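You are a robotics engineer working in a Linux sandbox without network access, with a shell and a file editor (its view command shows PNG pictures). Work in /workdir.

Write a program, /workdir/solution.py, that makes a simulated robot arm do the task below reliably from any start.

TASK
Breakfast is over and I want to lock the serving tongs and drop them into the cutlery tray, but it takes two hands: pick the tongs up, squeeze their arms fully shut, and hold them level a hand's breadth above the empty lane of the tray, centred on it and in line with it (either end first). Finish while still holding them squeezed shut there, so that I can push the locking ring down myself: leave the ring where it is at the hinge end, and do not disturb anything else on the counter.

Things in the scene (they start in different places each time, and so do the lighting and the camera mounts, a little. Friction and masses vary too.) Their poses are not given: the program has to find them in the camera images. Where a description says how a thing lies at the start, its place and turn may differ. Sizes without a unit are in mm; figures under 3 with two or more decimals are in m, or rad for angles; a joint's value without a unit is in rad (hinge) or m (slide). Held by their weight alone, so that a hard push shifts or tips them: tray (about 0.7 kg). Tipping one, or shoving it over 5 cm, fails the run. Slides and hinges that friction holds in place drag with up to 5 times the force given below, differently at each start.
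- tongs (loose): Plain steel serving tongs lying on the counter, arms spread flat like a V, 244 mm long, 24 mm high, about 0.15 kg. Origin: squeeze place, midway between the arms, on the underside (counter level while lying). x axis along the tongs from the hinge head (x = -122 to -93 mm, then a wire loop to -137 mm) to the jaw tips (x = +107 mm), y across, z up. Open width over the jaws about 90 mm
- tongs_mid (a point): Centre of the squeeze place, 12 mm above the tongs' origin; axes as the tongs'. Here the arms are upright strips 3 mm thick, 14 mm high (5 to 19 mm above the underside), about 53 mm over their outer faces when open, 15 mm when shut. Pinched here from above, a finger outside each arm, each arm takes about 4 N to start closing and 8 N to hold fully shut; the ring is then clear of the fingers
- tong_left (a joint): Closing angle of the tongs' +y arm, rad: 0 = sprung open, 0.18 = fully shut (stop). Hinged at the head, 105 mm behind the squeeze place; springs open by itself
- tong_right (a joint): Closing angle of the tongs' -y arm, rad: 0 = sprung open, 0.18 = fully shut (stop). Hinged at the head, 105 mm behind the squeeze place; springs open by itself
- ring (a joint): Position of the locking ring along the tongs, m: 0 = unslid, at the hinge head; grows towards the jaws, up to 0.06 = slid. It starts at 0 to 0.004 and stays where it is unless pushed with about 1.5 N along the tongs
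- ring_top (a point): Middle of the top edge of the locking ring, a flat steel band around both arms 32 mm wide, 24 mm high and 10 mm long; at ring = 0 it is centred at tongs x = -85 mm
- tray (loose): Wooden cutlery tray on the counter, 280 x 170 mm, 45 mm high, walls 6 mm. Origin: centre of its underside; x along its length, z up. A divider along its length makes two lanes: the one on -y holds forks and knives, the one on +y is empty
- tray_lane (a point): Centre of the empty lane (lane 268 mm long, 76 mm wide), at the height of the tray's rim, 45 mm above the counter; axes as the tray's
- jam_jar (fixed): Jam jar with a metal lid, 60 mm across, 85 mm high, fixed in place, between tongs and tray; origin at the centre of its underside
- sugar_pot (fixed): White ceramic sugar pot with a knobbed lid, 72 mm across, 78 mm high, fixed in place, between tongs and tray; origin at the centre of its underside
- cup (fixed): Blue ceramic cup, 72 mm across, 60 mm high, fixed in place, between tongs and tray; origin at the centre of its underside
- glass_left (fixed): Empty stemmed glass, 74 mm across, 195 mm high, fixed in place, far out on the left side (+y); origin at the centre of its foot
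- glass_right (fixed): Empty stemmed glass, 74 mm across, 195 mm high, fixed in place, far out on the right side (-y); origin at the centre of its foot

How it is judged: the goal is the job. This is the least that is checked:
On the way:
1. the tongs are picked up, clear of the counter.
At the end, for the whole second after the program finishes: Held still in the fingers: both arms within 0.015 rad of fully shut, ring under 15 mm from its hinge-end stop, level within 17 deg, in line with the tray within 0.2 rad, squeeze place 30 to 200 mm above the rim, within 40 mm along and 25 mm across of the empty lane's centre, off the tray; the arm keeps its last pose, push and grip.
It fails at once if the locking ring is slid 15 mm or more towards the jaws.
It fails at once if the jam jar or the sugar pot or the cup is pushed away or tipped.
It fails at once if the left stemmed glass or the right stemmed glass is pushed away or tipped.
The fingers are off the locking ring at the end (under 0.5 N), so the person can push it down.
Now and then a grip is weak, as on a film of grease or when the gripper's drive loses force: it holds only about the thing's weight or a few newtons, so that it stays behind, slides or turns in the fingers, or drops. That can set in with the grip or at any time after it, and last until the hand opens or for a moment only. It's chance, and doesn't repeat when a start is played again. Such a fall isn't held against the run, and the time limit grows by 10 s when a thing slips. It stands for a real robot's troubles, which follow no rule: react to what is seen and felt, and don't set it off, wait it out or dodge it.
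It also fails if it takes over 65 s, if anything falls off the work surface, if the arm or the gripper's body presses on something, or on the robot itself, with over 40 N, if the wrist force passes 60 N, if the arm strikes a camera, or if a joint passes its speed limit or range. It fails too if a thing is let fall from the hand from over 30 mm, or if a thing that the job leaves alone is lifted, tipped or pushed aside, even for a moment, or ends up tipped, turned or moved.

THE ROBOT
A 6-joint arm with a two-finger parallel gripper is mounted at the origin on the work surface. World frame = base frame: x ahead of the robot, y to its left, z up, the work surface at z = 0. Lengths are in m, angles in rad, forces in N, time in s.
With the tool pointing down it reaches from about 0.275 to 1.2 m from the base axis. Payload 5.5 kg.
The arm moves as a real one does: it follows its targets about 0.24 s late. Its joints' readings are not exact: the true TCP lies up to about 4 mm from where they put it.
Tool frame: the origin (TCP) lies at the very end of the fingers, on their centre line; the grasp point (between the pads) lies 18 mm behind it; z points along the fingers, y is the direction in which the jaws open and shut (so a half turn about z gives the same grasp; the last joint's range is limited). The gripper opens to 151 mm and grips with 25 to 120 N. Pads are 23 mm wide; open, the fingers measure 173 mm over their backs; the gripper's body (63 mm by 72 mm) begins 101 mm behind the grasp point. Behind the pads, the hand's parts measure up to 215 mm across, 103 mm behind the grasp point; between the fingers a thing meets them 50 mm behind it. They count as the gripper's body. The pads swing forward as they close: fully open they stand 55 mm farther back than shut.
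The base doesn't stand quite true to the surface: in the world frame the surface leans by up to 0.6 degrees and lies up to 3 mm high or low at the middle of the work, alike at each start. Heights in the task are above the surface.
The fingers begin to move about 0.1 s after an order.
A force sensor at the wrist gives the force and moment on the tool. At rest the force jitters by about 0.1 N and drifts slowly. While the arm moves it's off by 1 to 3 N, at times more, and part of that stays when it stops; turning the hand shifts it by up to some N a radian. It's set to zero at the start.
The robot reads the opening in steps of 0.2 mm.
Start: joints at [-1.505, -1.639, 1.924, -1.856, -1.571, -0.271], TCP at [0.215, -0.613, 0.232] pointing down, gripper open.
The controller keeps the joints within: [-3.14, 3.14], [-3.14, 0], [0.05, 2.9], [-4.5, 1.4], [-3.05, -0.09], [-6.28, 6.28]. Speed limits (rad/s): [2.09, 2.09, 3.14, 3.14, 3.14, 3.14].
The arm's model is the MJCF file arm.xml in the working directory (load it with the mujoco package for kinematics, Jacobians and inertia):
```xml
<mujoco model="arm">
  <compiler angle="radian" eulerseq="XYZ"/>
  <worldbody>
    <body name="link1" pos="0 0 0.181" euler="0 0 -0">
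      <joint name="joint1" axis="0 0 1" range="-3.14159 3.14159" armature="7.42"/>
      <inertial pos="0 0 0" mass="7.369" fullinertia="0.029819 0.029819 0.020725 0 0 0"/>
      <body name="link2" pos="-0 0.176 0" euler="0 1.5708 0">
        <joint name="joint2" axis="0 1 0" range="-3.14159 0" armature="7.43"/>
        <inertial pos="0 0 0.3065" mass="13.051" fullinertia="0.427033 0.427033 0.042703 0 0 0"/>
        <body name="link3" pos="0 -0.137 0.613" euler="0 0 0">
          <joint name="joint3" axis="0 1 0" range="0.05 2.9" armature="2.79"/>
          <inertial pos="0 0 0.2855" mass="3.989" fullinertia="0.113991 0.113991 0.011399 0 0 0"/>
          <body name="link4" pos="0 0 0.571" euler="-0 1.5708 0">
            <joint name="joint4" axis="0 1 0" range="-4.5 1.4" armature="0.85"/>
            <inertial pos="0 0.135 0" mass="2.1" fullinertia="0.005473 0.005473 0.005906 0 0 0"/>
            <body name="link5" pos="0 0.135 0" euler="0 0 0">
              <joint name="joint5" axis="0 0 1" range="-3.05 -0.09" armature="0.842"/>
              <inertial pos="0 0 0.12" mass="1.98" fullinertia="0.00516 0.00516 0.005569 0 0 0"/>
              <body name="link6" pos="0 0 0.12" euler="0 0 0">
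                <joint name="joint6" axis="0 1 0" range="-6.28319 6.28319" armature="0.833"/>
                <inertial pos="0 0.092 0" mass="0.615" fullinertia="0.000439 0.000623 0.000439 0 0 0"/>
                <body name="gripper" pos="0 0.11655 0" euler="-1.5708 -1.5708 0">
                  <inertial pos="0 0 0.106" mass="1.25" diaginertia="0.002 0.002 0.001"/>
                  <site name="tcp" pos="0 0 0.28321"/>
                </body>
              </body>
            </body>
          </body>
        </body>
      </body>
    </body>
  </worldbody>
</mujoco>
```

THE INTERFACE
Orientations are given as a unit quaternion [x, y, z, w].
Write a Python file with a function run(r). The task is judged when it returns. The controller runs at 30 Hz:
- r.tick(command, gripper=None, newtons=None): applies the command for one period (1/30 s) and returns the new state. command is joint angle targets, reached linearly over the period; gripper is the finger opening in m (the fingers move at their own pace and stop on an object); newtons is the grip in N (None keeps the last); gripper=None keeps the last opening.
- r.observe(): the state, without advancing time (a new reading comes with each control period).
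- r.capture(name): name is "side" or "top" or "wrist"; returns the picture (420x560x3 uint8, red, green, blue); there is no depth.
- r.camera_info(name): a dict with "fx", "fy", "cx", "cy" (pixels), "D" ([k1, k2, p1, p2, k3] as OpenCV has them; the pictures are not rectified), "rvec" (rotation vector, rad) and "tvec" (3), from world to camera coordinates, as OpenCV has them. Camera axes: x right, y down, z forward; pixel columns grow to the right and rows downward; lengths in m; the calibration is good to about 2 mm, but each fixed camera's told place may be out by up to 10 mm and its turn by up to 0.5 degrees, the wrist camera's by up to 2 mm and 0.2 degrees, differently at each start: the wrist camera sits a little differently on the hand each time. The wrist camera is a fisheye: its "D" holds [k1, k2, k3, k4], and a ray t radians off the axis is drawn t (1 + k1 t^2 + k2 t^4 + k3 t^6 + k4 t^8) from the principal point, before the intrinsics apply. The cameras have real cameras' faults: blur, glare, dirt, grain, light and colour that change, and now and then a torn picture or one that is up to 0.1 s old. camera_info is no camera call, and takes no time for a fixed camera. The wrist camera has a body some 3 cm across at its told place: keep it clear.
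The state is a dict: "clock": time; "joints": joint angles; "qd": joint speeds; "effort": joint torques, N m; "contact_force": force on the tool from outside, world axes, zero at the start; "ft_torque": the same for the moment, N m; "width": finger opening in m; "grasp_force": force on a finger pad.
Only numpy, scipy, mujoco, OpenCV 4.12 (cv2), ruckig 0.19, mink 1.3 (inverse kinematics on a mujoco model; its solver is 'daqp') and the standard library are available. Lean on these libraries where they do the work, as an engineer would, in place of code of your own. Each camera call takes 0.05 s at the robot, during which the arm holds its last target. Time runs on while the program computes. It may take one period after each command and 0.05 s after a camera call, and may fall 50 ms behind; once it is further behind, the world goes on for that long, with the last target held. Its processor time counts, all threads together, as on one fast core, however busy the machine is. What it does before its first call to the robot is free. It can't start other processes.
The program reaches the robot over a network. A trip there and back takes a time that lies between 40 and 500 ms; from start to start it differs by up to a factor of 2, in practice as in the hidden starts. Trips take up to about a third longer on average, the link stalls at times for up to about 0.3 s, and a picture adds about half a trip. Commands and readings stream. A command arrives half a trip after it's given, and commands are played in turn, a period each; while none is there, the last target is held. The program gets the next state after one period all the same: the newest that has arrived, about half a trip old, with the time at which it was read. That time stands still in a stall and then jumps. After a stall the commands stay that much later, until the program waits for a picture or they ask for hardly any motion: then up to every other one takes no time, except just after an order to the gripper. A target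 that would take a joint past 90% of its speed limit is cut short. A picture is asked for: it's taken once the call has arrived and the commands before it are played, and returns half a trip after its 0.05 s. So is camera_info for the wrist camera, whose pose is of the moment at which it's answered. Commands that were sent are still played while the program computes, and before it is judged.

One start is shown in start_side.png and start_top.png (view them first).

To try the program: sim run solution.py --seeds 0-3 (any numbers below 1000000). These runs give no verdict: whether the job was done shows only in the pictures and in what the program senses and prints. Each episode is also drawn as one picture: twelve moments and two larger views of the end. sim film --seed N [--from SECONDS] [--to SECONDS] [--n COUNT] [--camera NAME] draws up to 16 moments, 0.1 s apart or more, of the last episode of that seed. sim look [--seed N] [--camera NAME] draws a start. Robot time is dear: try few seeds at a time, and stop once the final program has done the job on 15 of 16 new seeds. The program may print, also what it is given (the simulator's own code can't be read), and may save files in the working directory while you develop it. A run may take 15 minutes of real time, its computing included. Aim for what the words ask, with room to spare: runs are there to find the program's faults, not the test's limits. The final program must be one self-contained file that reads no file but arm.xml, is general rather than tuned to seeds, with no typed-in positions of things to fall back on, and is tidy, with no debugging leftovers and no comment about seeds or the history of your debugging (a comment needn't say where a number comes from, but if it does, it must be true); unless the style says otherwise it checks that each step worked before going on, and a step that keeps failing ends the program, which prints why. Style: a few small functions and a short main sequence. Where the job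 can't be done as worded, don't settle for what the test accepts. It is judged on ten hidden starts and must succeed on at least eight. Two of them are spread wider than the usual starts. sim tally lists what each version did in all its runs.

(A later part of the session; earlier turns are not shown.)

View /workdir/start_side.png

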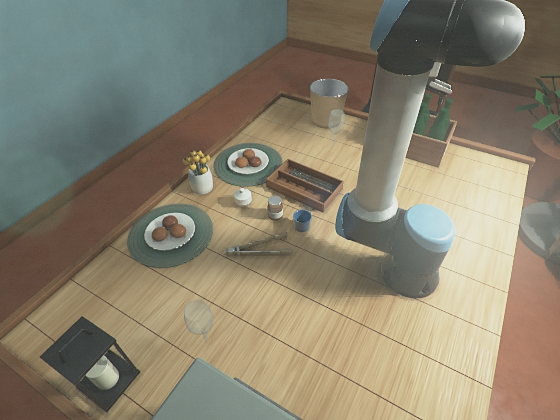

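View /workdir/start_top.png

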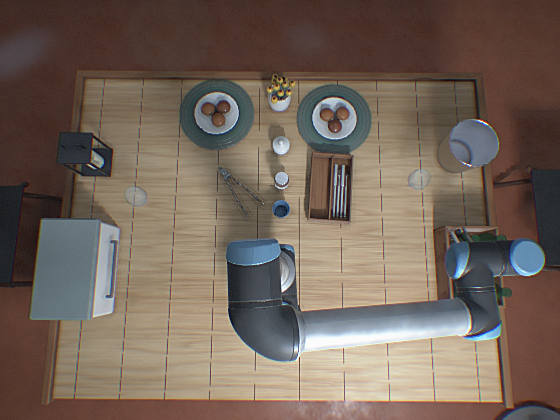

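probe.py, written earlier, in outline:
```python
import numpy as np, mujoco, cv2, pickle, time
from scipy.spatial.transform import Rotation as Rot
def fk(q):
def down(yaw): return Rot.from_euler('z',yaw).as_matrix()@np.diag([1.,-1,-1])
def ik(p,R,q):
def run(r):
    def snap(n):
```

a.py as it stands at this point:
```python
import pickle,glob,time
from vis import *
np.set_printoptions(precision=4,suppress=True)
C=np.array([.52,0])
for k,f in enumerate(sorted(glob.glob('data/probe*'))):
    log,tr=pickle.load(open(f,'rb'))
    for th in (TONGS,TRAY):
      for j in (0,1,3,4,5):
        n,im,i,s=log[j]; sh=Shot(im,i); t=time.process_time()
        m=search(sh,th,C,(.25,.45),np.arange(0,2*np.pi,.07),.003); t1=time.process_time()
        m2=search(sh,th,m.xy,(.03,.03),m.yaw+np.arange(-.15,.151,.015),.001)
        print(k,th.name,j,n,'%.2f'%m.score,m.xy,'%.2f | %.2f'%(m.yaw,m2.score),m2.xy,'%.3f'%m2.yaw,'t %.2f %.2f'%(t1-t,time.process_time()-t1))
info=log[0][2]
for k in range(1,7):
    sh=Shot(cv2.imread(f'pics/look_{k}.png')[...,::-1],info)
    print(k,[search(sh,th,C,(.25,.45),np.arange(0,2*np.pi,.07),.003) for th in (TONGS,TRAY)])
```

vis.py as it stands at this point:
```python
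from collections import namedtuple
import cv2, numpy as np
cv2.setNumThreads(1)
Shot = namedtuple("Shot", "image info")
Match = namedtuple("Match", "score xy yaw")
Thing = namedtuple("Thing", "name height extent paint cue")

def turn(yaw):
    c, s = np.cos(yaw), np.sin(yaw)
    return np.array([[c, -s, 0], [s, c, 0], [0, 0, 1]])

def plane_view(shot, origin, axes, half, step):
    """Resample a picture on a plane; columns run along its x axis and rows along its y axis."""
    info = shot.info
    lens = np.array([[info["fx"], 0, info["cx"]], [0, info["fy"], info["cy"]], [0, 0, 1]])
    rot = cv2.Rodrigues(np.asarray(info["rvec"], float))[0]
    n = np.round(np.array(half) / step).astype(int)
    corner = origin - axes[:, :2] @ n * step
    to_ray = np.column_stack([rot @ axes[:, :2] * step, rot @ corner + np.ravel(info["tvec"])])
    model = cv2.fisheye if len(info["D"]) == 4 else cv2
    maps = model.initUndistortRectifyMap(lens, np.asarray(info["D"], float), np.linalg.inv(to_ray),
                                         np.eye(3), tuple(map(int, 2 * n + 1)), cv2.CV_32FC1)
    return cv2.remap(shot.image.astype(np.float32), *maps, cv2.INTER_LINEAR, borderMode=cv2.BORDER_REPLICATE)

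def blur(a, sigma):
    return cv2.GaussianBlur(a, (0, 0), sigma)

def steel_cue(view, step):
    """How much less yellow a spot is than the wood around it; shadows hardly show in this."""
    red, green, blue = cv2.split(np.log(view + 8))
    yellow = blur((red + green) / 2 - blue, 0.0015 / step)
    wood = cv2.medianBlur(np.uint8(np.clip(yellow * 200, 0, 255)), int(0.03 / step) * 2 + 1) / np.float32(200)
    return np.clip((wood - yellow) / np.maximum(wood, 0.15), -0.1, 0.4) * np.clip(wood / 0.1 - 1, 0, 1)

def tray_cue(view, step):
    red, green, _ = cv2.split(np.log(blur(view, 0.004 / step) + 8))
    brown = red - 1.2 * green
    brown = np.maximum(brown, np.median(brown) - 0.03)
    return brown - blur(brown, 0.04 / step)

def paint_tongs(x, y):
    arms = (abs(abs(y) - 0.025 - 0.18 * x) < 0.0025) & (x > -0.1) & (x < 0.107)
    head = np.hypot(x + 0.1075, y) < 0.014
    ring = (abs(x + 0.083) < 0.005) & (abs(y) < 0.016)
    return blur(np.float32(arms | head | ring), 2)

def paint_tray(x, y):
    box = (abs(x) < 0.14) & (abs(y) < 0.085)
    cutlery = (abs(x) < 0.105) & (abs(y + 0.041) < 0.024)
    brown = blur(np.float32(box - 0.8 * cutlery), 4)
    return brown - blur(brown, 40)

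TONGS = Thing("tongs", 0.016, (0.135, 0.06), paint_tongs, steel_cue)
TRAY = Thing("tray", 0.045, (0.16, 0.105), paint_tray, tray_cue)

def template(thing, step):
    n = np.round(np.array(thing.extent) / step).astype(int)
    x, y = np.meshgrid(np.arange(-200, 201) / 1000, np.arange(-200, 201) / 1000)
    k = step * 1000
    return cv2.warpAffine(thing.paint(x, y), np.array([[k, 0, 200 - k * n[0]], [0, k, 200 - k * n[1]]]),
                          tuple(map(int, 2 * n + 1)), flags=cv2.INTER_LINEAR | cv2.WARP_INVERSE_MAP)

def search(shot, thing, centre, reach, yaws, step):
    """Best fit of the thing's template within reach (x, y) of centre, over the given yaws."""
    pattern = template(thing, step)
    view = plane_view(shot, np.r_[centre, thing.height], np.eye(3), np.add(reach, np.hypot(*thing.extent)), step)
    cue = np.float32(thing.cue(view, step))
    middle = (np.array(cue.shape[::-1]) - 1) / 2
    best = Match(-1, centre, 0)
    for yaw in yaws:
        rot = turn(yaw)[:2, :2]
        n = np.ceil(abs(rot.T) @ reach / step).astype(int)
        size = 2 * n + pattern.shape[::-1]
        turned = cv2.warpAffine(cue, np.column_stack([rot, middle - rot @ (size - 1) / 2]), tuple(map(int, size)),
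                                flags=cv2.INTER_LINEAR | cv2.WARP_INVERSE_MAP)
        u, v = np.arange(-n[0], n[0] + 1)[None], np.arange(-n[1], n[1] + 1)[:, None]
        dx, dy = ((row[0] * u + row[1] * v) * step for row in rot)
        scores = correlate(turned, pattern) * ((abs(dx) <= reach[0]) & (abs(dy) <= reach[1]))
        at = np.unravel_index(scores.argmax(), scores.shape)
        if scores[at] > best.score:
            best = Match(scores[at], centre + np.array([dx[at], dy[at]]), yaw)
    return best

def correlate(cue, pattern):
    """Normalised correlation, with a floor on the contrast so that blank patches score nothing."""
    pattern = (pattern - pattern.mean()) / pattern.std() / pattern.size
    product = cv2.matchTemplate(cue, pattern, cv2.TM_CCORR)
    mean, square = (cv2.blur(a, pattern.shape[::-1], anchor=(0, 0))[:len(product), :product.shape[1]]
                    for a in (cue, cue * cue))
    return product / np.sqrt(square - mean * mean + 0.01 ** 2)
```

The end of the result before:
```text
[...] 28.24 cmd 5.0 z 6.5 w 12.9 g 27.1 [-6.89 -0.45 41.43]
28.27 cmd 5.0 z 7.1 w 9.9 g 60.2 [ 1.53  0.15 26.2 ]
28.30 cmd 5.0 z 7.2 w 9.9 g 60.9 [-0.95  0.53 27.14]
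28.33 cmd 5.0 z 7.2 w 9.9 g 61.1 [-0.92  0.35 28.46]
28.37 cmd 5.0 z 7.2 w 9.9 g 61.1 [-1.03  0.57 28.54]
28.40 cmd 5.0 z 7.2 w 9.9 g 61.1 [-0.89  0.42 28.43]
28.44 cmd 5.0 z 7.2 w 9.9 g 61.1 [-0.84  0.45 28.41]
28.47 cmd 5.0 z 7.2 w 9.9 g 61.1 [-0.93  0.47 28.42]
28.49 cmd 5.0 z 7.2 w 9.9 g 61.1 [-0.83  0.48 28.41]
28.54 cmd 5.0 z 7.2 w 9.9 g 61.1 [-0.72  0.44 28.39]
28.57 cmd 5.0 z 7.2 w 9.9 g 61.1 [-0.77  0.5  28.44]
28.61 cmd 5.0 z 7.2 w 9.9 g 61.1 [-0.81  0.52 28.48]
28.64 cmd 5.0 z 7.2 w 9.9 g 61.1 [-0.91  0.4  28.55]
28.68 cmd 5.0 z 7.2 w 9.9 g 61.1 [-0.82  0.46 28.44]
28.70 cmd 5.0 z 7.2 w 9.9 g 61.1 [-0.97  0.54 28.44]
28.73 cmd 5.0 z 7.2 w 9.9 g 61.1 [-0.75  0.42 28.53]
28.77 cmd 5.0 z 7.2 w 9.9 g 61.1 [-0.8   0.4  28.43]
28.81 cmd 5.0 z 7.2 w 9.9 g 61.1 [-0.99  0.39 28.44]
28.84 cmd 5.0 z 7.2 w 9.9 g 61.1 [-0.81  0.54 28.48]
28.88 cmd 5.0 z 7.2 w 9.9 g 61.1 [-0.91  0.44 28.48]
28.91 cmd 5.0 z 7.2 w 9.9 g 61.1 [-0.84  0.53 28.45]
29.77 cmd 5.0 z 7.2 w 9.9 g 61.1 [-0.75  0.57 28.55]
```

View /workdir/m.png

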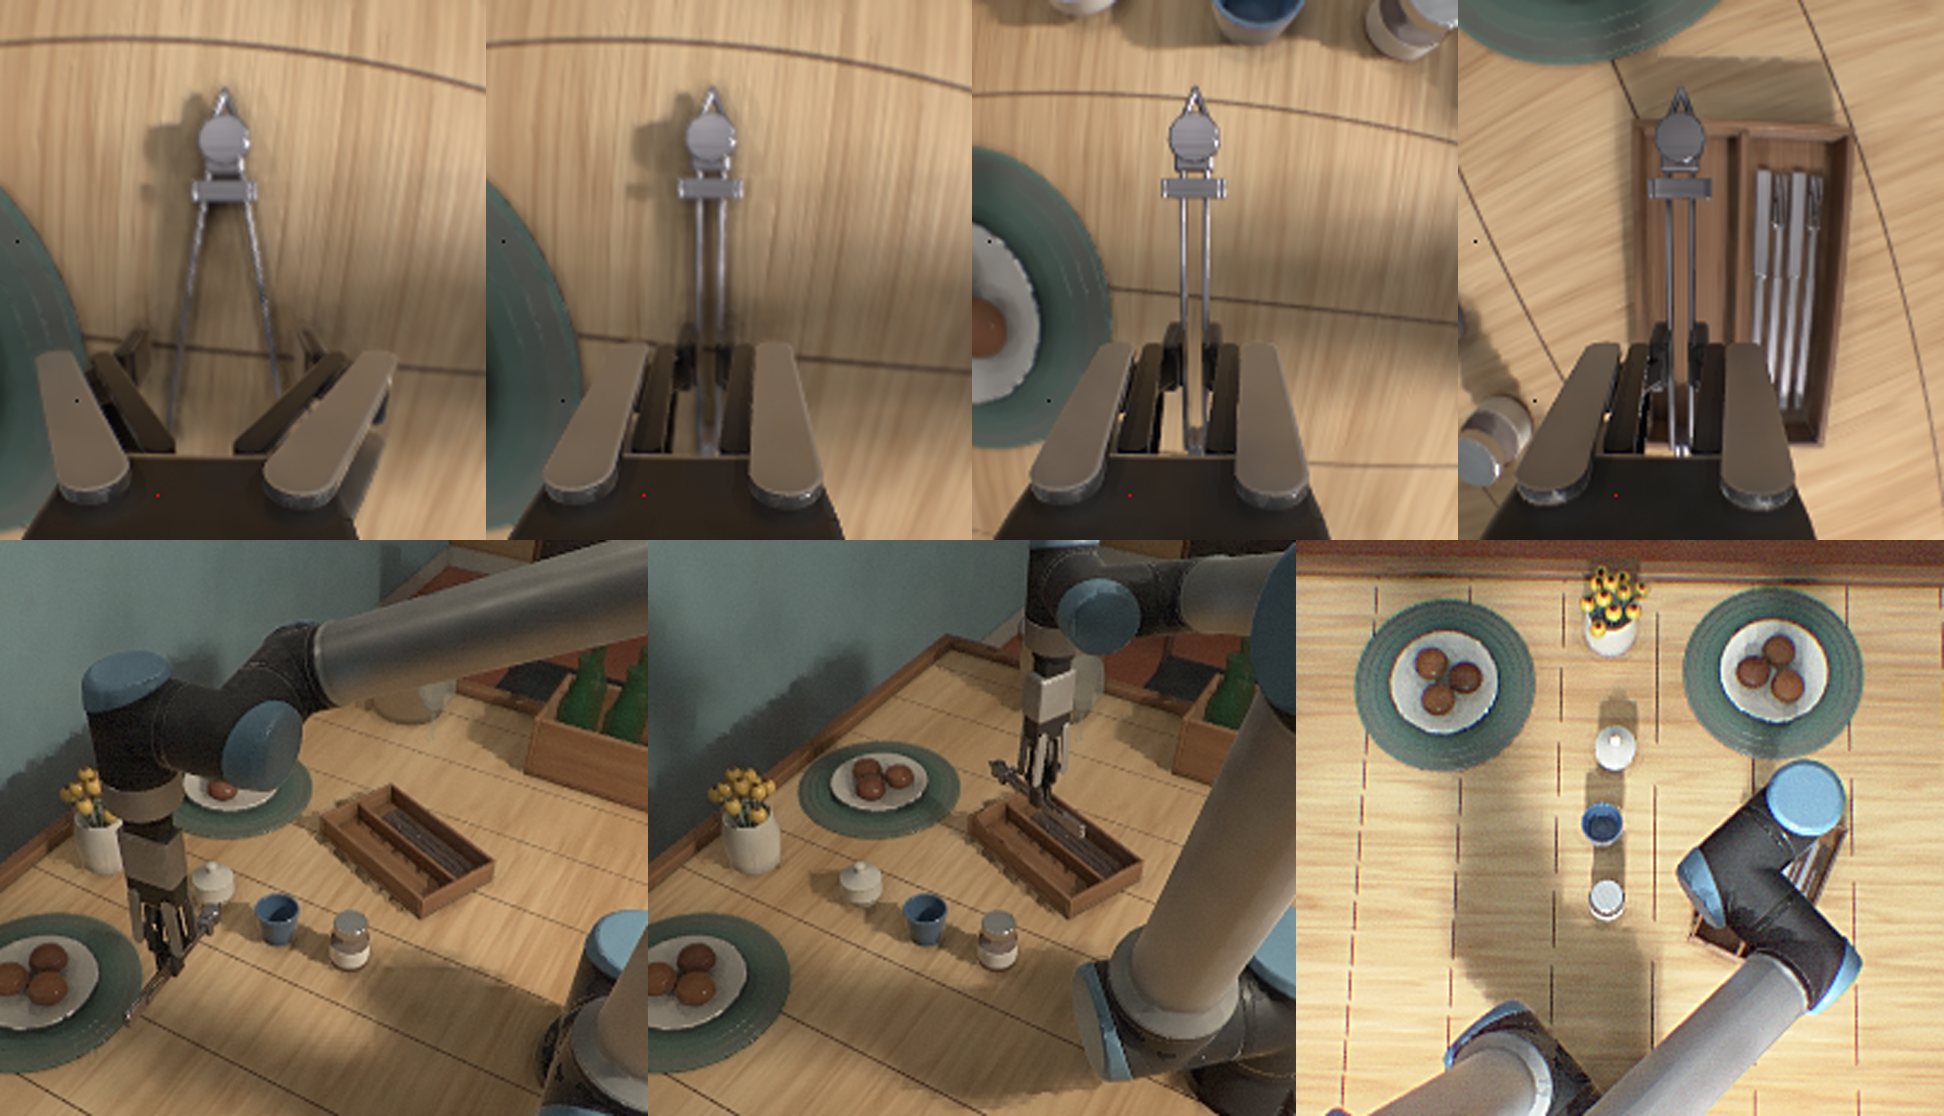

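```bash
cd /workdir; cat > d.py <<'E'
import pickle,sys
from vis import *
from probe import fk
from scipy.spatial.transform import Rotation
np.set_printoptions(precision=2,suppress=True,linewidth=200)
sh,tr=pickle.load(open(sys.argv[1],'rb'))
def paint(x,y):
    arms = (abs(abs(y) - 0.006) < 0.0018) & (x > -0.1)
    head = np.hypot(x + 0.109, y) < 0.013
    neck = (abs(x+.097)<.004)&(abs(y)<.009)
    loop = (x>-.137)&(x<-.12)&(abs(y)<(x+.137)*.4)
    ring = (abs(x + 0.083) < 0.005) & (abs(y) < 0.016)
    return blur(np.float32(arms | head | ring|neck|loop), 1.2)
x,y=np.meshgrid(np.arange(-142,-29)/1000,np.arange(-24,25)/1000); T=paint(x,y)
out=[]
for n,im,i,s in [s for s in sh if s[0]=='wrist'][-3:]:
    p,R=fk(s['joints']); A=R*[-1,1,-1]
    v=plane_view(Shot(im,i),p+[0,0,.014],A,(.15,.03),.00025); out.append(v[...,::-1])
    c=steel_cue(v,.001); out.append(np.dstack([c*600]*3))
    for xx in (-70,-50,-30,-20):
        r,g,b=cv2.split(np.log(v+8)); pr=(b-(r+g)/2)[:,600+4*xx-16:600+4*xx+16].mean(1); pr=cv2.GaussianBlur(pr[None],(0,0),3)[0]
        a=80+pr[80:120].argmax(); b=120+pr[120:165].argmax(); print(xx,(a-120)/4,(b-120)/4,(b-a)/4,end=' | ')
    print()
    res=[]
    for d in range(-30,31,5):
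        B=A@Rotation.from_euler('y',d,degrees=True).as_matrix()
        v=plane_view(Shot(im,i),p+[0,0,.018]-.086*B[:,0],B,(.096,.034),.001)
        sc=correlate(np.float32(steel_cue(v,.001)),T); at=np.unravel_index(sc.argmax(),sc.shape); res.append('%d:%.3f(%d,%d)'%(d,sc.max(),at[1]-40,at[0]-10))
    print(*res)
cv2.imwrite('m.png',np.vstack(out))
E
python d.py data/run_84537585.pkl
```

View /workdir/m.png

```text
-70 -4.0 6.75 10.75 | -50 -5.25 6.25 11.5 | -30 -5.5 6.0 11.5 | -20 -5.75 5.75 11.5 | 
-30:0.592(13,0) -25:0.665(-13,0) -20:0.715(-10,0) -15:0.760(-8,0) -10:0.810(-5,1) -5:0.850(-3,1) 0:0.868(-1,1) 5:0.869(-1,2) 10:0.860(-1,2) 15:0.837(-2,2) 20:0.806(-4,2) 25:0.779(-7,3) 30:0.746(-11,3)
-70 -5.75 6.0 11.75 | -50 -6.0 6.0 12.0 | -30 -6.25 5.5 11.75 | -20 -6.25 5.25 11.5 | 
-30:0.641(-19,-2) -25:0.701(-13,-1) -20:0.747(-9,-1) -15:0.790(-7,-1) -10:0.841(-5,0) -5:0.882(-3,0) 0:0.899(-2,0) 5:0.897(-1,1) 10:0.885(-2,1) 15:0.861(-3,1) 20:0.825(-5,2) 25:0.789(-7,2) 30:0.741(-9,2)
-70 -5.75 5.75 11.5 | -50 -6.25 5.5 11.75 | -30 -6.25 5.5 11.75 | -20 -6.25 5.5 11.75 | 
-30:0.645(-18,-2) -25:0.697(-13,-1) -20:0.745(-9,-1) -15:0.791(-7,-1) -10:0.840(-5,0) -5:0.881(-3,0) 0:0.899(-2,0) 5:0.897(-1,1) 10:0.880(-1,1) 15:0.852(-3,1) 20:0.810(-5,2) 25:0.768(-7,2) 30:0.712(-10,2)
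[ WARN:0@0.326] global loadsave.cpp:1063 imwrite_ Unsupported depth image for selected encoder is fallbacked to CV_8U.
```

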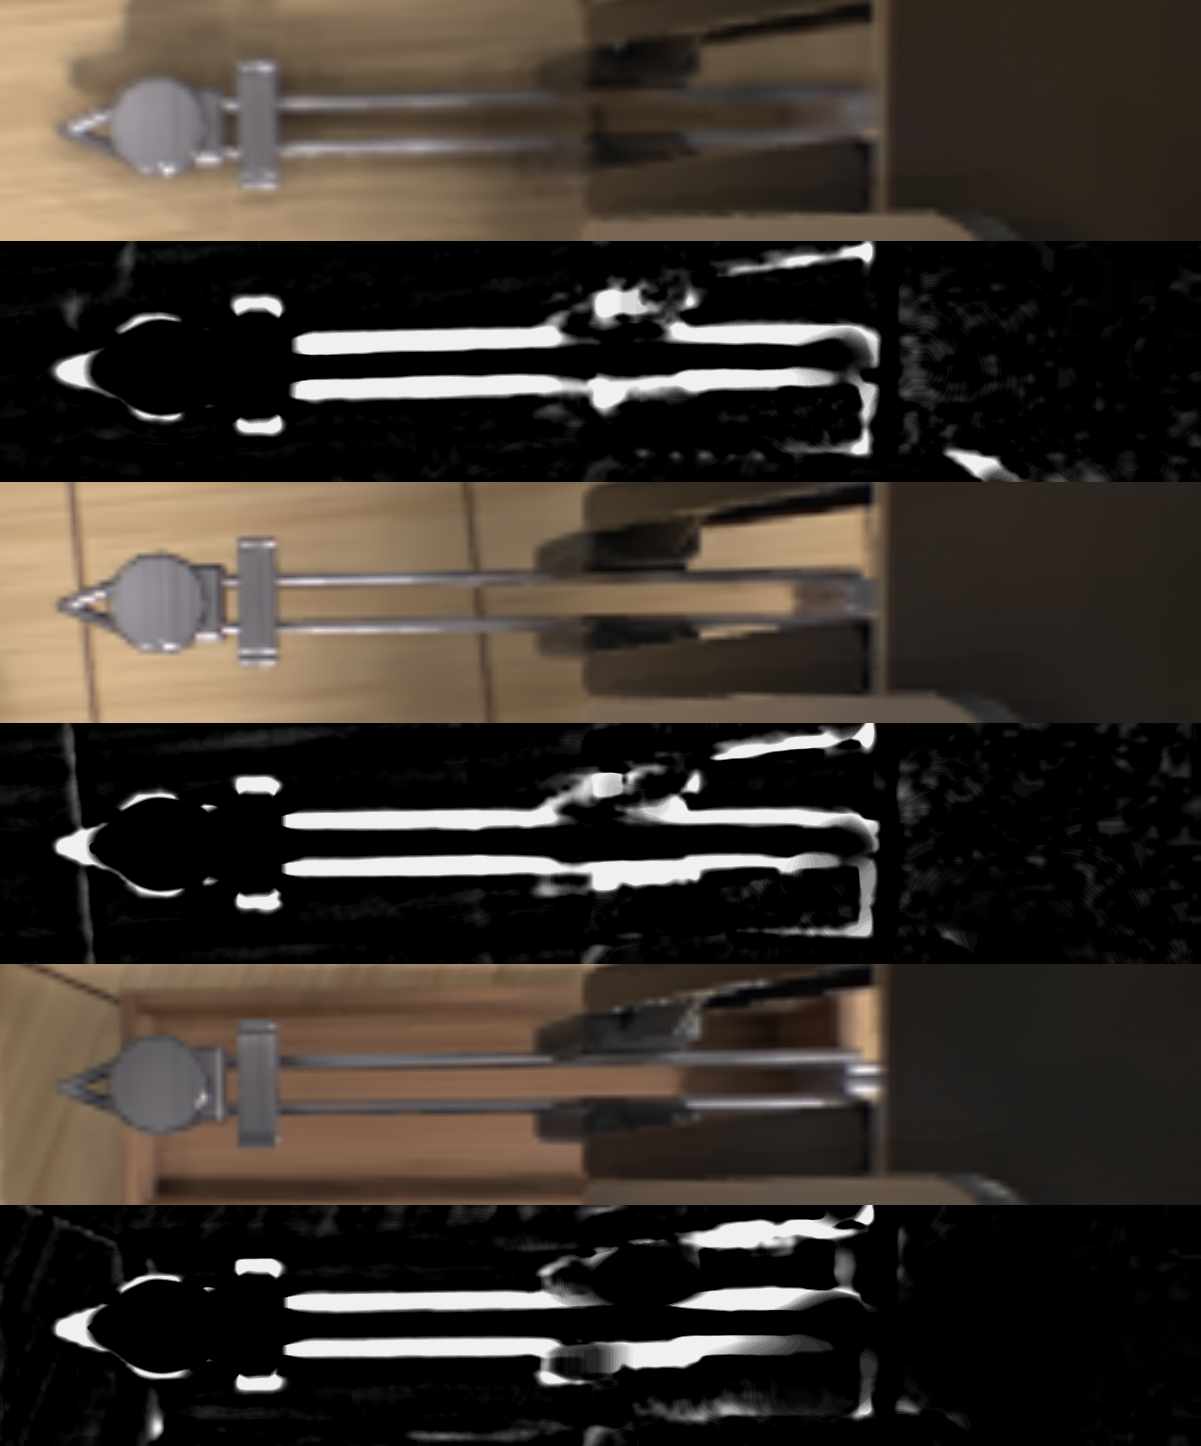

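```bash
cd /workdir; cat > solution.py <<'E'
"""Pick up the serving tongs, squeeze them shut and hold them over the tray's empty lane.

Things are found by matching drawn templates to pictures resampled on a plane. The hand points
straight down throughout, so a pose is (x, y, z, yaw). The tongs are held hinge end towards the
wrist camera, where the hold can be checked; after a slip they are laid down and picked up anew.
"""
from collections import namedtuple

import cv2
import mink
import mujoco
import numpy as np
from ruckig import InputParameter, OutputParameter, Result, Ruckig, Synchronization
from scipy.spatial.transform import Rotation

cv2.setNumThreads(1)

DT = 1 / 30
AREA_CENTRE, AREA_REACH = np.array([0.52, 0.0]), (0.27, 0.48)  # the part of the counter searched
MIN_RADIUS = 0.31        # the hand stays this far from the base axis while looking
TRAVEL_Z = 0.30          # clears the glasses and the bottles
HOLD_Z = 0.135           # a hand's breadth over the tray's rim; clears jar, pot and cup
DANGLE_Z = 0.235         # tongs that hang hinge down still clear jar, pot and cup
LANE_Y = 0.041           # centre of the empty lane in the tray's frame
HINGE_REACH = 0.137      # from the squeeze place to the end of the wire loop
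WIDE, STRADDLE = 0.151, 0.08   # finger openings for looking and for reaching around the tongs
STRADDLE_SWING = 0.011   # how far the finger tips stand behind the TCP at that opening
SQUEEZE_SWING = 0.004    # how far the pads swing forward while they shut the tongs
GRIP_N = 40
ATTEMPTS = 3

Shot = namedtuple("Shot", "image info")
Match = namedtuple("Match", "score xy yaw")
Thing = namedtuple("Thing", "name height extent paint cue look_back look_z")


class Failure(Exception):
    """A step that could not be made to work."""


def turn(yaw):
    return Rotation.from_euler("z", yaw).as_matrix()


def wrap(angle, period=2 * np.pi):
    return (angle + period / 2) % period - period / 2


# ---------------------------------------------------------------- motion

class Arm:
    """Streams smooth straight-line moves of the downward-pointing hand."""

    def __init__(self, r):
        self.r = r
        self.model = mujoco.MjModel.from_xml_path("arm.xml")
        self.target, self.measured = mink.Configuration(self.model), mink.Configuration(self.model)
        self.task = mink.FrameTask("tcp", "site", position_cost=1.0, orientation_cost=1.0)
        self.state = r.observe()
        self.target.update(np.array(self.state["joints"]))
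        tcp = self.tcp()
        self.plan = InputParameter(4)
        self.plan.synchronization = Synchronization.Phase
        self.plan.current_position = [*tcp[:3, 3], np.arctan2(tcp[1, 0], tcp[0, 0])]

    @property
    def pose(self):
        """The commanded (x, y, z, yaw)."""
        return np.array(self.plan.current_position)

    def tcp(self):
        """The measured tool frame, as a 4 x 4 matrix."""
        self.measured.update(np.array(self.state["joints"]))
        return self.measured.get_transform_frame_to_world("tcp", "site").as_matrix()

    def nearest_yaw(self, yaw, period=2 * np.pi):
        """The equivalent yaw that takes the least turning and keeps the last joint in range."""
        yaw = self.pose[3] + wrap(yaw - self.pose[3], period)
        return yaw if abs(yaw) < 4.7 else yaw - np.sign(yaw) * period

    def tick(self, **grip):
        goal = np.eye(4)
        goal[:3, :3], goal[:3, 3] = turn(self.pose[3]) * [1, -1, -1], self.pose[:3]
        self.task.set_target(mink.SE3.from_matrix(goal))
        for _ in range(2):
            self.target.integrate_inplace(mink.solve_ik(self.target, [self.task], DT, "daqp", limits=[]), DT)
        self.state = self.r.tick(self.target.q, **grip)

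    def move(self, goal, speed=0.45, abort=lambda: False):
        """Move to a pose. Returns False if abort() came true; the next move then takes over smoothly."""
        self.plan.target_position = list(goal)
        self.plan.max_velocity = [speed] * 3 + [1.7]
        self.plan.max_acceleration = [0.9] * 3 + [3.5]
        self.plan.max_jerk = [6.0] * 3 + [20.0]
        planner, out, result = Ruckig(4, DT), OutputParameter(4), Result.Working
        while result == Result.Working:
            if abort():
                return False
            result = planner.update(self.plan, out)
            out.pass_to_input(self.plan)
            self.tick()
        return True

    def move_z(self, z, **options):
        return self.move([*self.pose[:2], z, self.pose[3]], **options)

    def wait(self, seconds, until=lambda: False):
        for _ in range(round(seconds / DT)):
            self.tick()
            if until():
                return True
        return False

    def settle(self):
        if not self.wait(3, lambda: abs(self.state["joints"] - self.target.q).max() < 0.002):
            raise Failure("the arm does not reach its target")

    def open(self, width):
        self.tick(gripper=width)
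        if not self.wait(3, lambda: abs(self.state["width"] - width) < 0.004):
            raise Failure("the fingers do not reach their opening")

    def shoot(self, camera):
        return Shot(self.r.capture(camera), self.r.camera_info(camera))


# ---------------------------------------------------------------- vision

def blur(image, sigma):
    return cv2.GaussianBlur(image, (0, 0), sigma)


def plane_view(shot, origin, axes, reach, step):
    """Resample a picture on a plane: columns run along its x axis, rows along its y axis."""
    info = shot.info
    lens = np.array([[info["fx"], 0, info["cx"]], [0, info["fy"], info["cy"]], [0, 0, 1]])
    rot = Rotation.from_rotvec(info["rvec"]).as_matrix()
    n = np.round(np.array(reach) / step).astype(int)
    corner = origin - axes[:, :2] @ n * step
    to_ray = np.column_stack([rot @ axes[:, :2] * step, rot @ corner + info["tvec"]])
    model = cv2.fisheye if len(info["D"]) == 4 else cv2
    maps = model.initUndistortRectifyMap(lens, np.asarray(info["D"], float), np.linalg.inv(to_ray),
                                         np.eye(3), (2 * n + 1).tolist(), cv2.CV_32FC1)
    return cv2.remap(np.float32(shot.image), *maps, cv2.INTER_LINEAR, borderMode=cv2.BORDER_REPLICATE)


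def steel_cue(view, step):
    """How much less yellow each spot is than the wood around it. Shadows hardly show in this."""
    red, green, blue = cv2.split(np.log(view + 8))
    yellow = blur((red + green) / 2 - blue, 0.0015 / step)
    wood = cv2.medianBlur(np.uint8(np.clip(yellow * 200, 0, 255)), int(0.03 / step) * 2 + 1) / np.float32(200)
    return np.clip((wood - yellow) / np.maximum(wood, 0.15), -0.1, 0.4) * np.clip(wood / 0.1 - 1, 0, 1)


def tray_cue(view, step):
    """How much redder and darker each spot is than the counter around it."""
    red, green, _ = cv2.split(np.log(blur(view, 0.004 / step) + 8))
    brown = red - 1.2 * green
    brown = np.maximum(brown, np.median(brown) - 0.03)
    return brown - blur(brown, 0.04 / step)


def paint_tongs(x, y, spread=0.18):
    """The steel cue expected of the tongs, on a millimetre grid in their frame."""
    arms = (abs(abs(y) - 0.006 - spread * (x + 0.105)) < 0.002) & (x > -0.1) & (x < 0.107)
    head = np.hypot(x + 0.109, y) < 0.013
    neck = (abs(x + 0.097) < 0.004) & (abs(y) < 0.009)
    loop = (x < -0.12) & (abs(y) < 0.4 * (x + HINGE_REACH))
    ring = (abs(x + 0.083) < 0.005) & (abs(y) < 0.016)
    return blur(np.float32(arms | head | neck | loop | ring), 1.5)


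def paint_tray(x, y):
    """The tray cue expected of the tray, on a millimetre grid in its frame."""
    box = (abs(x) < 0.14) & (abs(y) < 0.085)
    cutlery = (abs(x) < 0.105) & (abs(y + LANE_Y) < 0.024)
    brown = blur(np.float32(box - 0.8 * cutlery), 4)
    return brown - blur(brown, 40)


TONGS = Thing("tongs", 0.016, (0.138, 0.06), paint_tongs, steel_cue, look_back=0.04, look_z=0.12)
TRAY = Thing("tray", 0.045, (0.159, 0.105), paint_tray, tray_cue, look_back=0.11, look_z=0.21)


def correlate(cue, pattern):
    """Normalised correlation, with a floor on the contrast so that blank patches score nothing."""
    pattern = (pattern - pattern.mean()) / pattern.std() / pattern.size
    product = cv2.matchTemplate(cue, pattern, cv2.TM_CCORR)
    mean, square = (cv2.blur(a, pattern.shape[::-1], anchor=(0, 0))[:len(product), :product.shape[1]]
                    for a in (cue, cue * cue))
    return product / np.sqrt(square - mean * mean + 0.01 ** 2)


def search(shot, thing, centre, reach, yaws, step_mm):
    """The best fit of a thing's template within reach (x, y) of a centre, over the given yaws."""
    step = step_mm / 1000
    x, y = np.meshgrid(*(np.arange(-n, n + 1) / 1000 for n in np.round(np.multiply(thing.extent, 1000))))
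    pattern = np.ascontiguousarray(thing.paint(x, y)[::step_mm, ::step_mm])
    view = plane_view(shot, np.r_[centre, thing.height], np.eye(3), np.add(reach, np.hypot(*thing.extent)), step)
    cue = thing.cue(view, step)
    middle = (np.array(cue.shape[::-1]) - 1) / 2
    best = Match(-1.0, centre, 0.0)
    for yaw in yaws:
        rot = turn(yaw)[:2, :2]
        n = np.ceil(abs(rot.T) @ reach / step).astype(int)
        size = 2 * n + pattern.shape[::-1]
        turned = cv2.warpAffine(cue, np.column_stack([rot, middle - rot @ (size - 1) / 2]), size.tolist(),
                                flags=cv2.INTER_LINEAR | cv2.WARP_INVERSE_MAP)
        u, v = np.arange(-n[0], n[0] + 1)[None], np.arange(-n[1], n[1] + 1)[:, None]
        dx, dy = ((row[0] * u + row[1] * v) * step for row in rot)
        scores = correlate(turned, pattern) * ((abs(dx) <= reach[0]) & (abs(dy) <= reach[1]))
        at = np.unravel_index(scores.argmax(), scores.shape)
        if scores[at] > best.score:
            best = Match(float(scores[at]), centre + [dx[at], dy[at]], yaw)
    return best


def search_area(shot, thing):
    return search(shot, thing, AREA_CENTRE, AREA_REACH, np.arange(0, 2 * np.pi, 0.07), 3)


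def fit_held_tongs(arm):
    """(score, pitch, slide) of the tongs in the fingers, from their hinge half in a wrist picture."""
    shot = arm.shoot("wrist")
    x, y = np.meshgrid(np.arange(-142, -29) / 1000, np.arange(-24, 25) / 1000)
    pattern = paint_tongs(x, y, spread=0)
    fits = []
    for pitch in np.radians(np.arange(-36, 37, 3)):
        axes = turn(arm.pose[3] + np.pi) @ Rotation.from_euler("y", pitch).as_matrix()
        origin = arm.tcp()[:3, 3] + [0, 0, 0.02] + x.mean() * axes[:, 0]
        scores = correlate(steel_cue(plane_view(shot, origin, axes, (0.096, 0.034), 0.001), 0.001), pattern)
        fits.append((scores.max(), pitch, (scores.max(axis=0).argmax() - scores.shape[1] // 2) / 1000))
    return max(fits)


# ---------------------------------------------------------------- steps

def rough_places(arm, thing, first_guess):
    """Guesses at where a thing lies: the given one, then from high views of the whole area."""
    yield first_guess
    for side in (0.0, 0.2, -0.2):
        arm.move_z(TRAVEL_Z)
        arm.move([AREA_CENTRE[0] - 0.14, side, TRAVEL_Z, arm.nearest_yaw(0)])
        arm.settle()
        yield search_area(arm.shoot("wrist"), thing)


def look_closely(arm, thing, guess, sideways):
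    """Refine a guess from a wrist picture taken right above it."""
    yaw = arm.nearest_yaw(guess.yaw + np.pi, 2 * np.pi if thing is TONGS else np.pi)
    xy = guess.xy + turn(yaw)[:2, :2] @ [-thing.look_back, sideways]
    xy *= max(1, MIN_RADIUS / np.linalg.norm(xy))
    if arm.pose[2] > thing.look_z + 0.01:
        arm.move([*xy, max(thing.look_z, arm.pose[2] - 0.08), yaw])
    arm.move([*xy, thing.look_z, yaw])
    arm.settle()
    return search(arm.shoot("wrist"), thing, guess.xy, (0.04, 0.04), guess.yaw + np.linspace(-0.15, 0.15, 21), 1)


def locate(arm, thing, first_guess):
    """Where a thing lies, once close views from two different places agree on it."""
    for guess in rough_places(arm, thing, first_guess):
        seen = []
        for sideways in (0.04, 0.0, -0.04) if guess.score > 0.4 else ():
            guess = look_closely(arm, thing, guess, sideways)
            print(f"{thing.name}: match {guess.score:.2f} at {guess.xy.round(3)}, yaw {wrap(guess.yaw):.2f}")
            if guess.score < 0.4:
                break
            if guess.score > 0.5 and any(np.linalg.norm(guess.xy - other.xy) < 0.005
                                         and abs(guess.yaw - other.yaw) < 0.05 for other in seen):
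                return guess
            seen.append(guess)
    raise Failure(f"no clear sight of the {thing.name} lying on the counter")


def feel_for_counter(arm):
    """Creep down until the finger tips touch, and return the counter's height.

    The arm is stiff and answers late, so the target never leads the reading by over a millimetre.
    """
    arm.move_z(0.009 - STRADDLE_SWING, speed=0.2)
    arm.settle()
    rest = arm.state["contact_force"][2]
    while arm.state["contact_force"][2] - rest < 4:
        z = arm.tcp()[2, 3]
        if z + STRADDLE_SWING < -0.012 or arm.state["clock"] > 70:
            raise Failure("the fingers do not meet the counter")
        arm.plan.current_position = [*arm.pose[:2], max(z - 0.001, arm.pose[2] - 0.0003), arm.pose[3]]
        arm.tick()
    return arm.tcp()[2, 3] + STRADDLE_SWING


def squeezing(arm):
    """Whether the fingers press on something as thin as the shut tongs."""
    return 0.006 < arm.state["width"] < 0.016 and arm.state["grasp_force"] > GRIP_N / 2


def grasp(arm, tongs):
    """Straddle the tongs at the squeeze place and shut them. Returns the pose they are held in."""
    arm.tick(gripper=STRADDLE, newtons=GRIP_N)
    arm.move([*tongs.xy, arm.pose[2], arm.nearest_yaw(tongs.yaw + np.pi)])
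    arm.open(STRADDLE)
    counter = feel_for_counter(arm)
    arm.move_z(counter)
    arm.settle()
    arm.tick(gripper=0.0)
    arm.move_z(counter + SQUEEZE_SWING)
    arm.wait(2, lambda: squeezing(arm))
    return arm.pose


def held_well(arm):
    """Whether the tongs sit shut and level in the fingers, gripped at the squeeze place."""
    arm.settle()
    for _ in range(2):
        score, pitch, slide = fit_held_tongs(arm)
        arm.wait(0.1)
        print(f"hold: match {score:.2f}, pitch {np.degrees(pitch):.0f} deg, slide {slide * 1000:.0f} mm, "
              f"opening {arm.state['width'] * 1000:.1f} mm")
        if not squeezing(arm):
            return False
        if score > 0.55 and abs(pitch) < np.radians(10) and abs(slide) < 0.015:
            return True
    return False


def carry(arm, tray):
    """Lift the tongs and bring them over the empty lane. Returns False on a slip."""
    lifted = [*arm.pose[:2], HOLD_Z, arm.pose[3]]
    over_lane = [*(tray.xy + LANE_Y * turn(tray.yaw)[:2, 1]), HOLD_Z, arm.nearest_yaw(tray.yaw, np.pi)]
    return all(arm.move(goal, abort=lambda: not squeezing(arm)) and held_well(arm) for goal in (lifted, over_lane))


def put_back(arm, place):
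    """Lay badly held tongs down where they were picked up, and clear the view."""
    def empty():
        return arm.state["width"] < 0.004

    def on_arc(angle):
        """The tongs turn hinge down; this arc about their low end lays them flat without jamming."""
        return place + [*(HINGE_REACH * (1 - np.cos(angle)) * turn(place[3])[:2, 0]),
                        0.012 + HINGE_REACH * np.sin(angle), 0]

    path = [on_arc(angle) for angle in np.radians([70, 45, 22, 0])]
    if np.linalg.norm(arm.pose[:2] - place[:2]) > 0.02:
        path = [[*arm.pose[:2], DANGLE_Z, arm.pose[3]], [*path[0][:2], DANGLE_Z, place[3]]] + path
    else:
        path = [pose for pose in path[:-1] if pose[2] < arm.pose[2] + 0.02] + path[-1:]
    if all(arm.move(pose, speed=0.3, abort=empty) for pose in path):
        arm.settle()
        arm.open(STRADDLE)
    arm.move_z(max(arm.pose[2], TONGS.look_z))
    arm.open(WIDE)


def run(r):
    arm = Arm(r)
    try:
        overview = arm.shoot("top")
        tray, tongs = search_area(overview, TRAY), search_area(overview, TONGS)
        arm.move_z(TRAVEL_Z)
        tray = locate(arm, TRAY, tray)
        for _ in range(ATTEMPTS):
            tongs = locate(arm, TONGS, tongs)
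            place = grasp(arm, tongs)
            if carry(arm, tray):
                print("done: the tongs are held shut over the empty lane")
                return
            print("the tongs slipped; starting over")
            put_back(arm, place)
            tongs = search_area(arm.shoot("wrist"), TONGS)
        raise Failure(f"the tongs slipped in each of {ATTEMPTS} attempts")
    except Failure as failure:
        print("giving up:", failure)
E
cat > go.sh <<'E'
cat solution.py rec.py > dev.py; sim run dev.py --seeds $1
E
sh go.sh 4-7
```

```text
seed 4: ran (35.1 s, 0.97 s of it while the program computed)
  peaks (forces smoothed over 0.04 s; joint_speed as a share of its limit): {'wrist_N': 27.72, 'joint_speed': 0.72}
  printed:
    tray: match 0.82 at [0.456 0.216], yaw -0.47
    tray: match 0.85 at [0.456 0.215], yaw -0.47
    tongs: match 0.85 at [ 0.536 -0.256], yaw 2.22
    tongs: match 0.84 at [ 0.536 -0.256], yaw 2.22
    hold: match 0.93, pitch 3 deg, slide -1 mm, opening 11.2 mm
    hold: match 0.90, pitch 6 deg, slide 0 mm, opening 11.2 mm
    done: the tongs are held shut over the empty lane
    data/run_75416050.pkl
seed 5: ran (37.78 s, 0.92 s of it while the program computed)
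  peaks (forces smoothed over 0.04 s; joint_speed as a share of its limit): {'wrist_N': 27.5, 'joint_speed': 0.84}
  printed:
    tray: match 0.84 at [0.388 0.275], yaw -0.15
    tray: match 0.82 at [0.388 0.274], yaw -0.15
    tongs: match 0.81 at [ 0.54  -0.252], yaw 0.23
    tongs: match 0.82 at [ 0.54  -0.252], yaw 0.23
    hold: match 0.92, pitch 3 deg, slide -1 mm, opening 11.2 mm
    hold: match 0.92, pitch 0 deg, slide -2 mm, opening 11.2 mm
    done: the tongs are held shut over the empty lane
    data/run_98400023.pkl
seed 6: ran (28.14 s, 0.95 s of it while the program computed)
  peaks (forces smoothed over 0.04 s; joint_speed as a share of its limit): {'wrist_N': 29.48, 'joint_speed': 0.58}
  printed:
    tray: match 0.71 at [ 0.466 -0.231], yaw -0.49
    tray: match 0.71 at [ 0.464 -0.232], yaw -0.49
    tongs: match 0.77 at [0.367 0.393], yaw 1.82
    tongs: match 0.77 at [0.367 0.393], yaw 1.82
    hold: match 0.89, pitch 0 deg, slide -2 mm, opening 11.4 mm
    hold: match 0.71, pitch -6 deg, slide -4 mm, opening 11.4 mm
    done: the tongs are held shut over the empty lane
    data/run_77731007.pkl
seed 7: ran (28.43 s, 0.95 s of it while the program computed)
  peaks (forces smoothed over 0.04 s; joint_speed as a share of its limit): {'wrist_N': 23.73, 'joint_speed': 0.64}
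  printed:
    tray: match 0.75 at [ 0.355 -0.343], yaw 0.12
    tray: match 0.76 at [ 0.355 -0.345], yaw 0.11
    tongs: match 0.79 at [0.621 0.124], yaw -1.56
    tongs: match 0.79 at [0.621 0.124], yaw -1.56
    hold: match 0.89, pitch 3 deg, slide -2 mm, opening 11.2 mm
    hold: match 0.89, pitch 6 deg, slide -1 mm, opening 11.2 mm
    done: the tongs are held shut over the empty lane
    data/run_83800282.pkl
seed 4 drawn, picture: /workdir/pics/film_7_4.png
seed 5 drawn, picture: /workdir/pics/film_7_5.png
seed 6 drawn, picture: /workdir/pics/film_7_6.png
seed 7 drawn, picture: /workdir/pics/film_7_7.png
4 run
```

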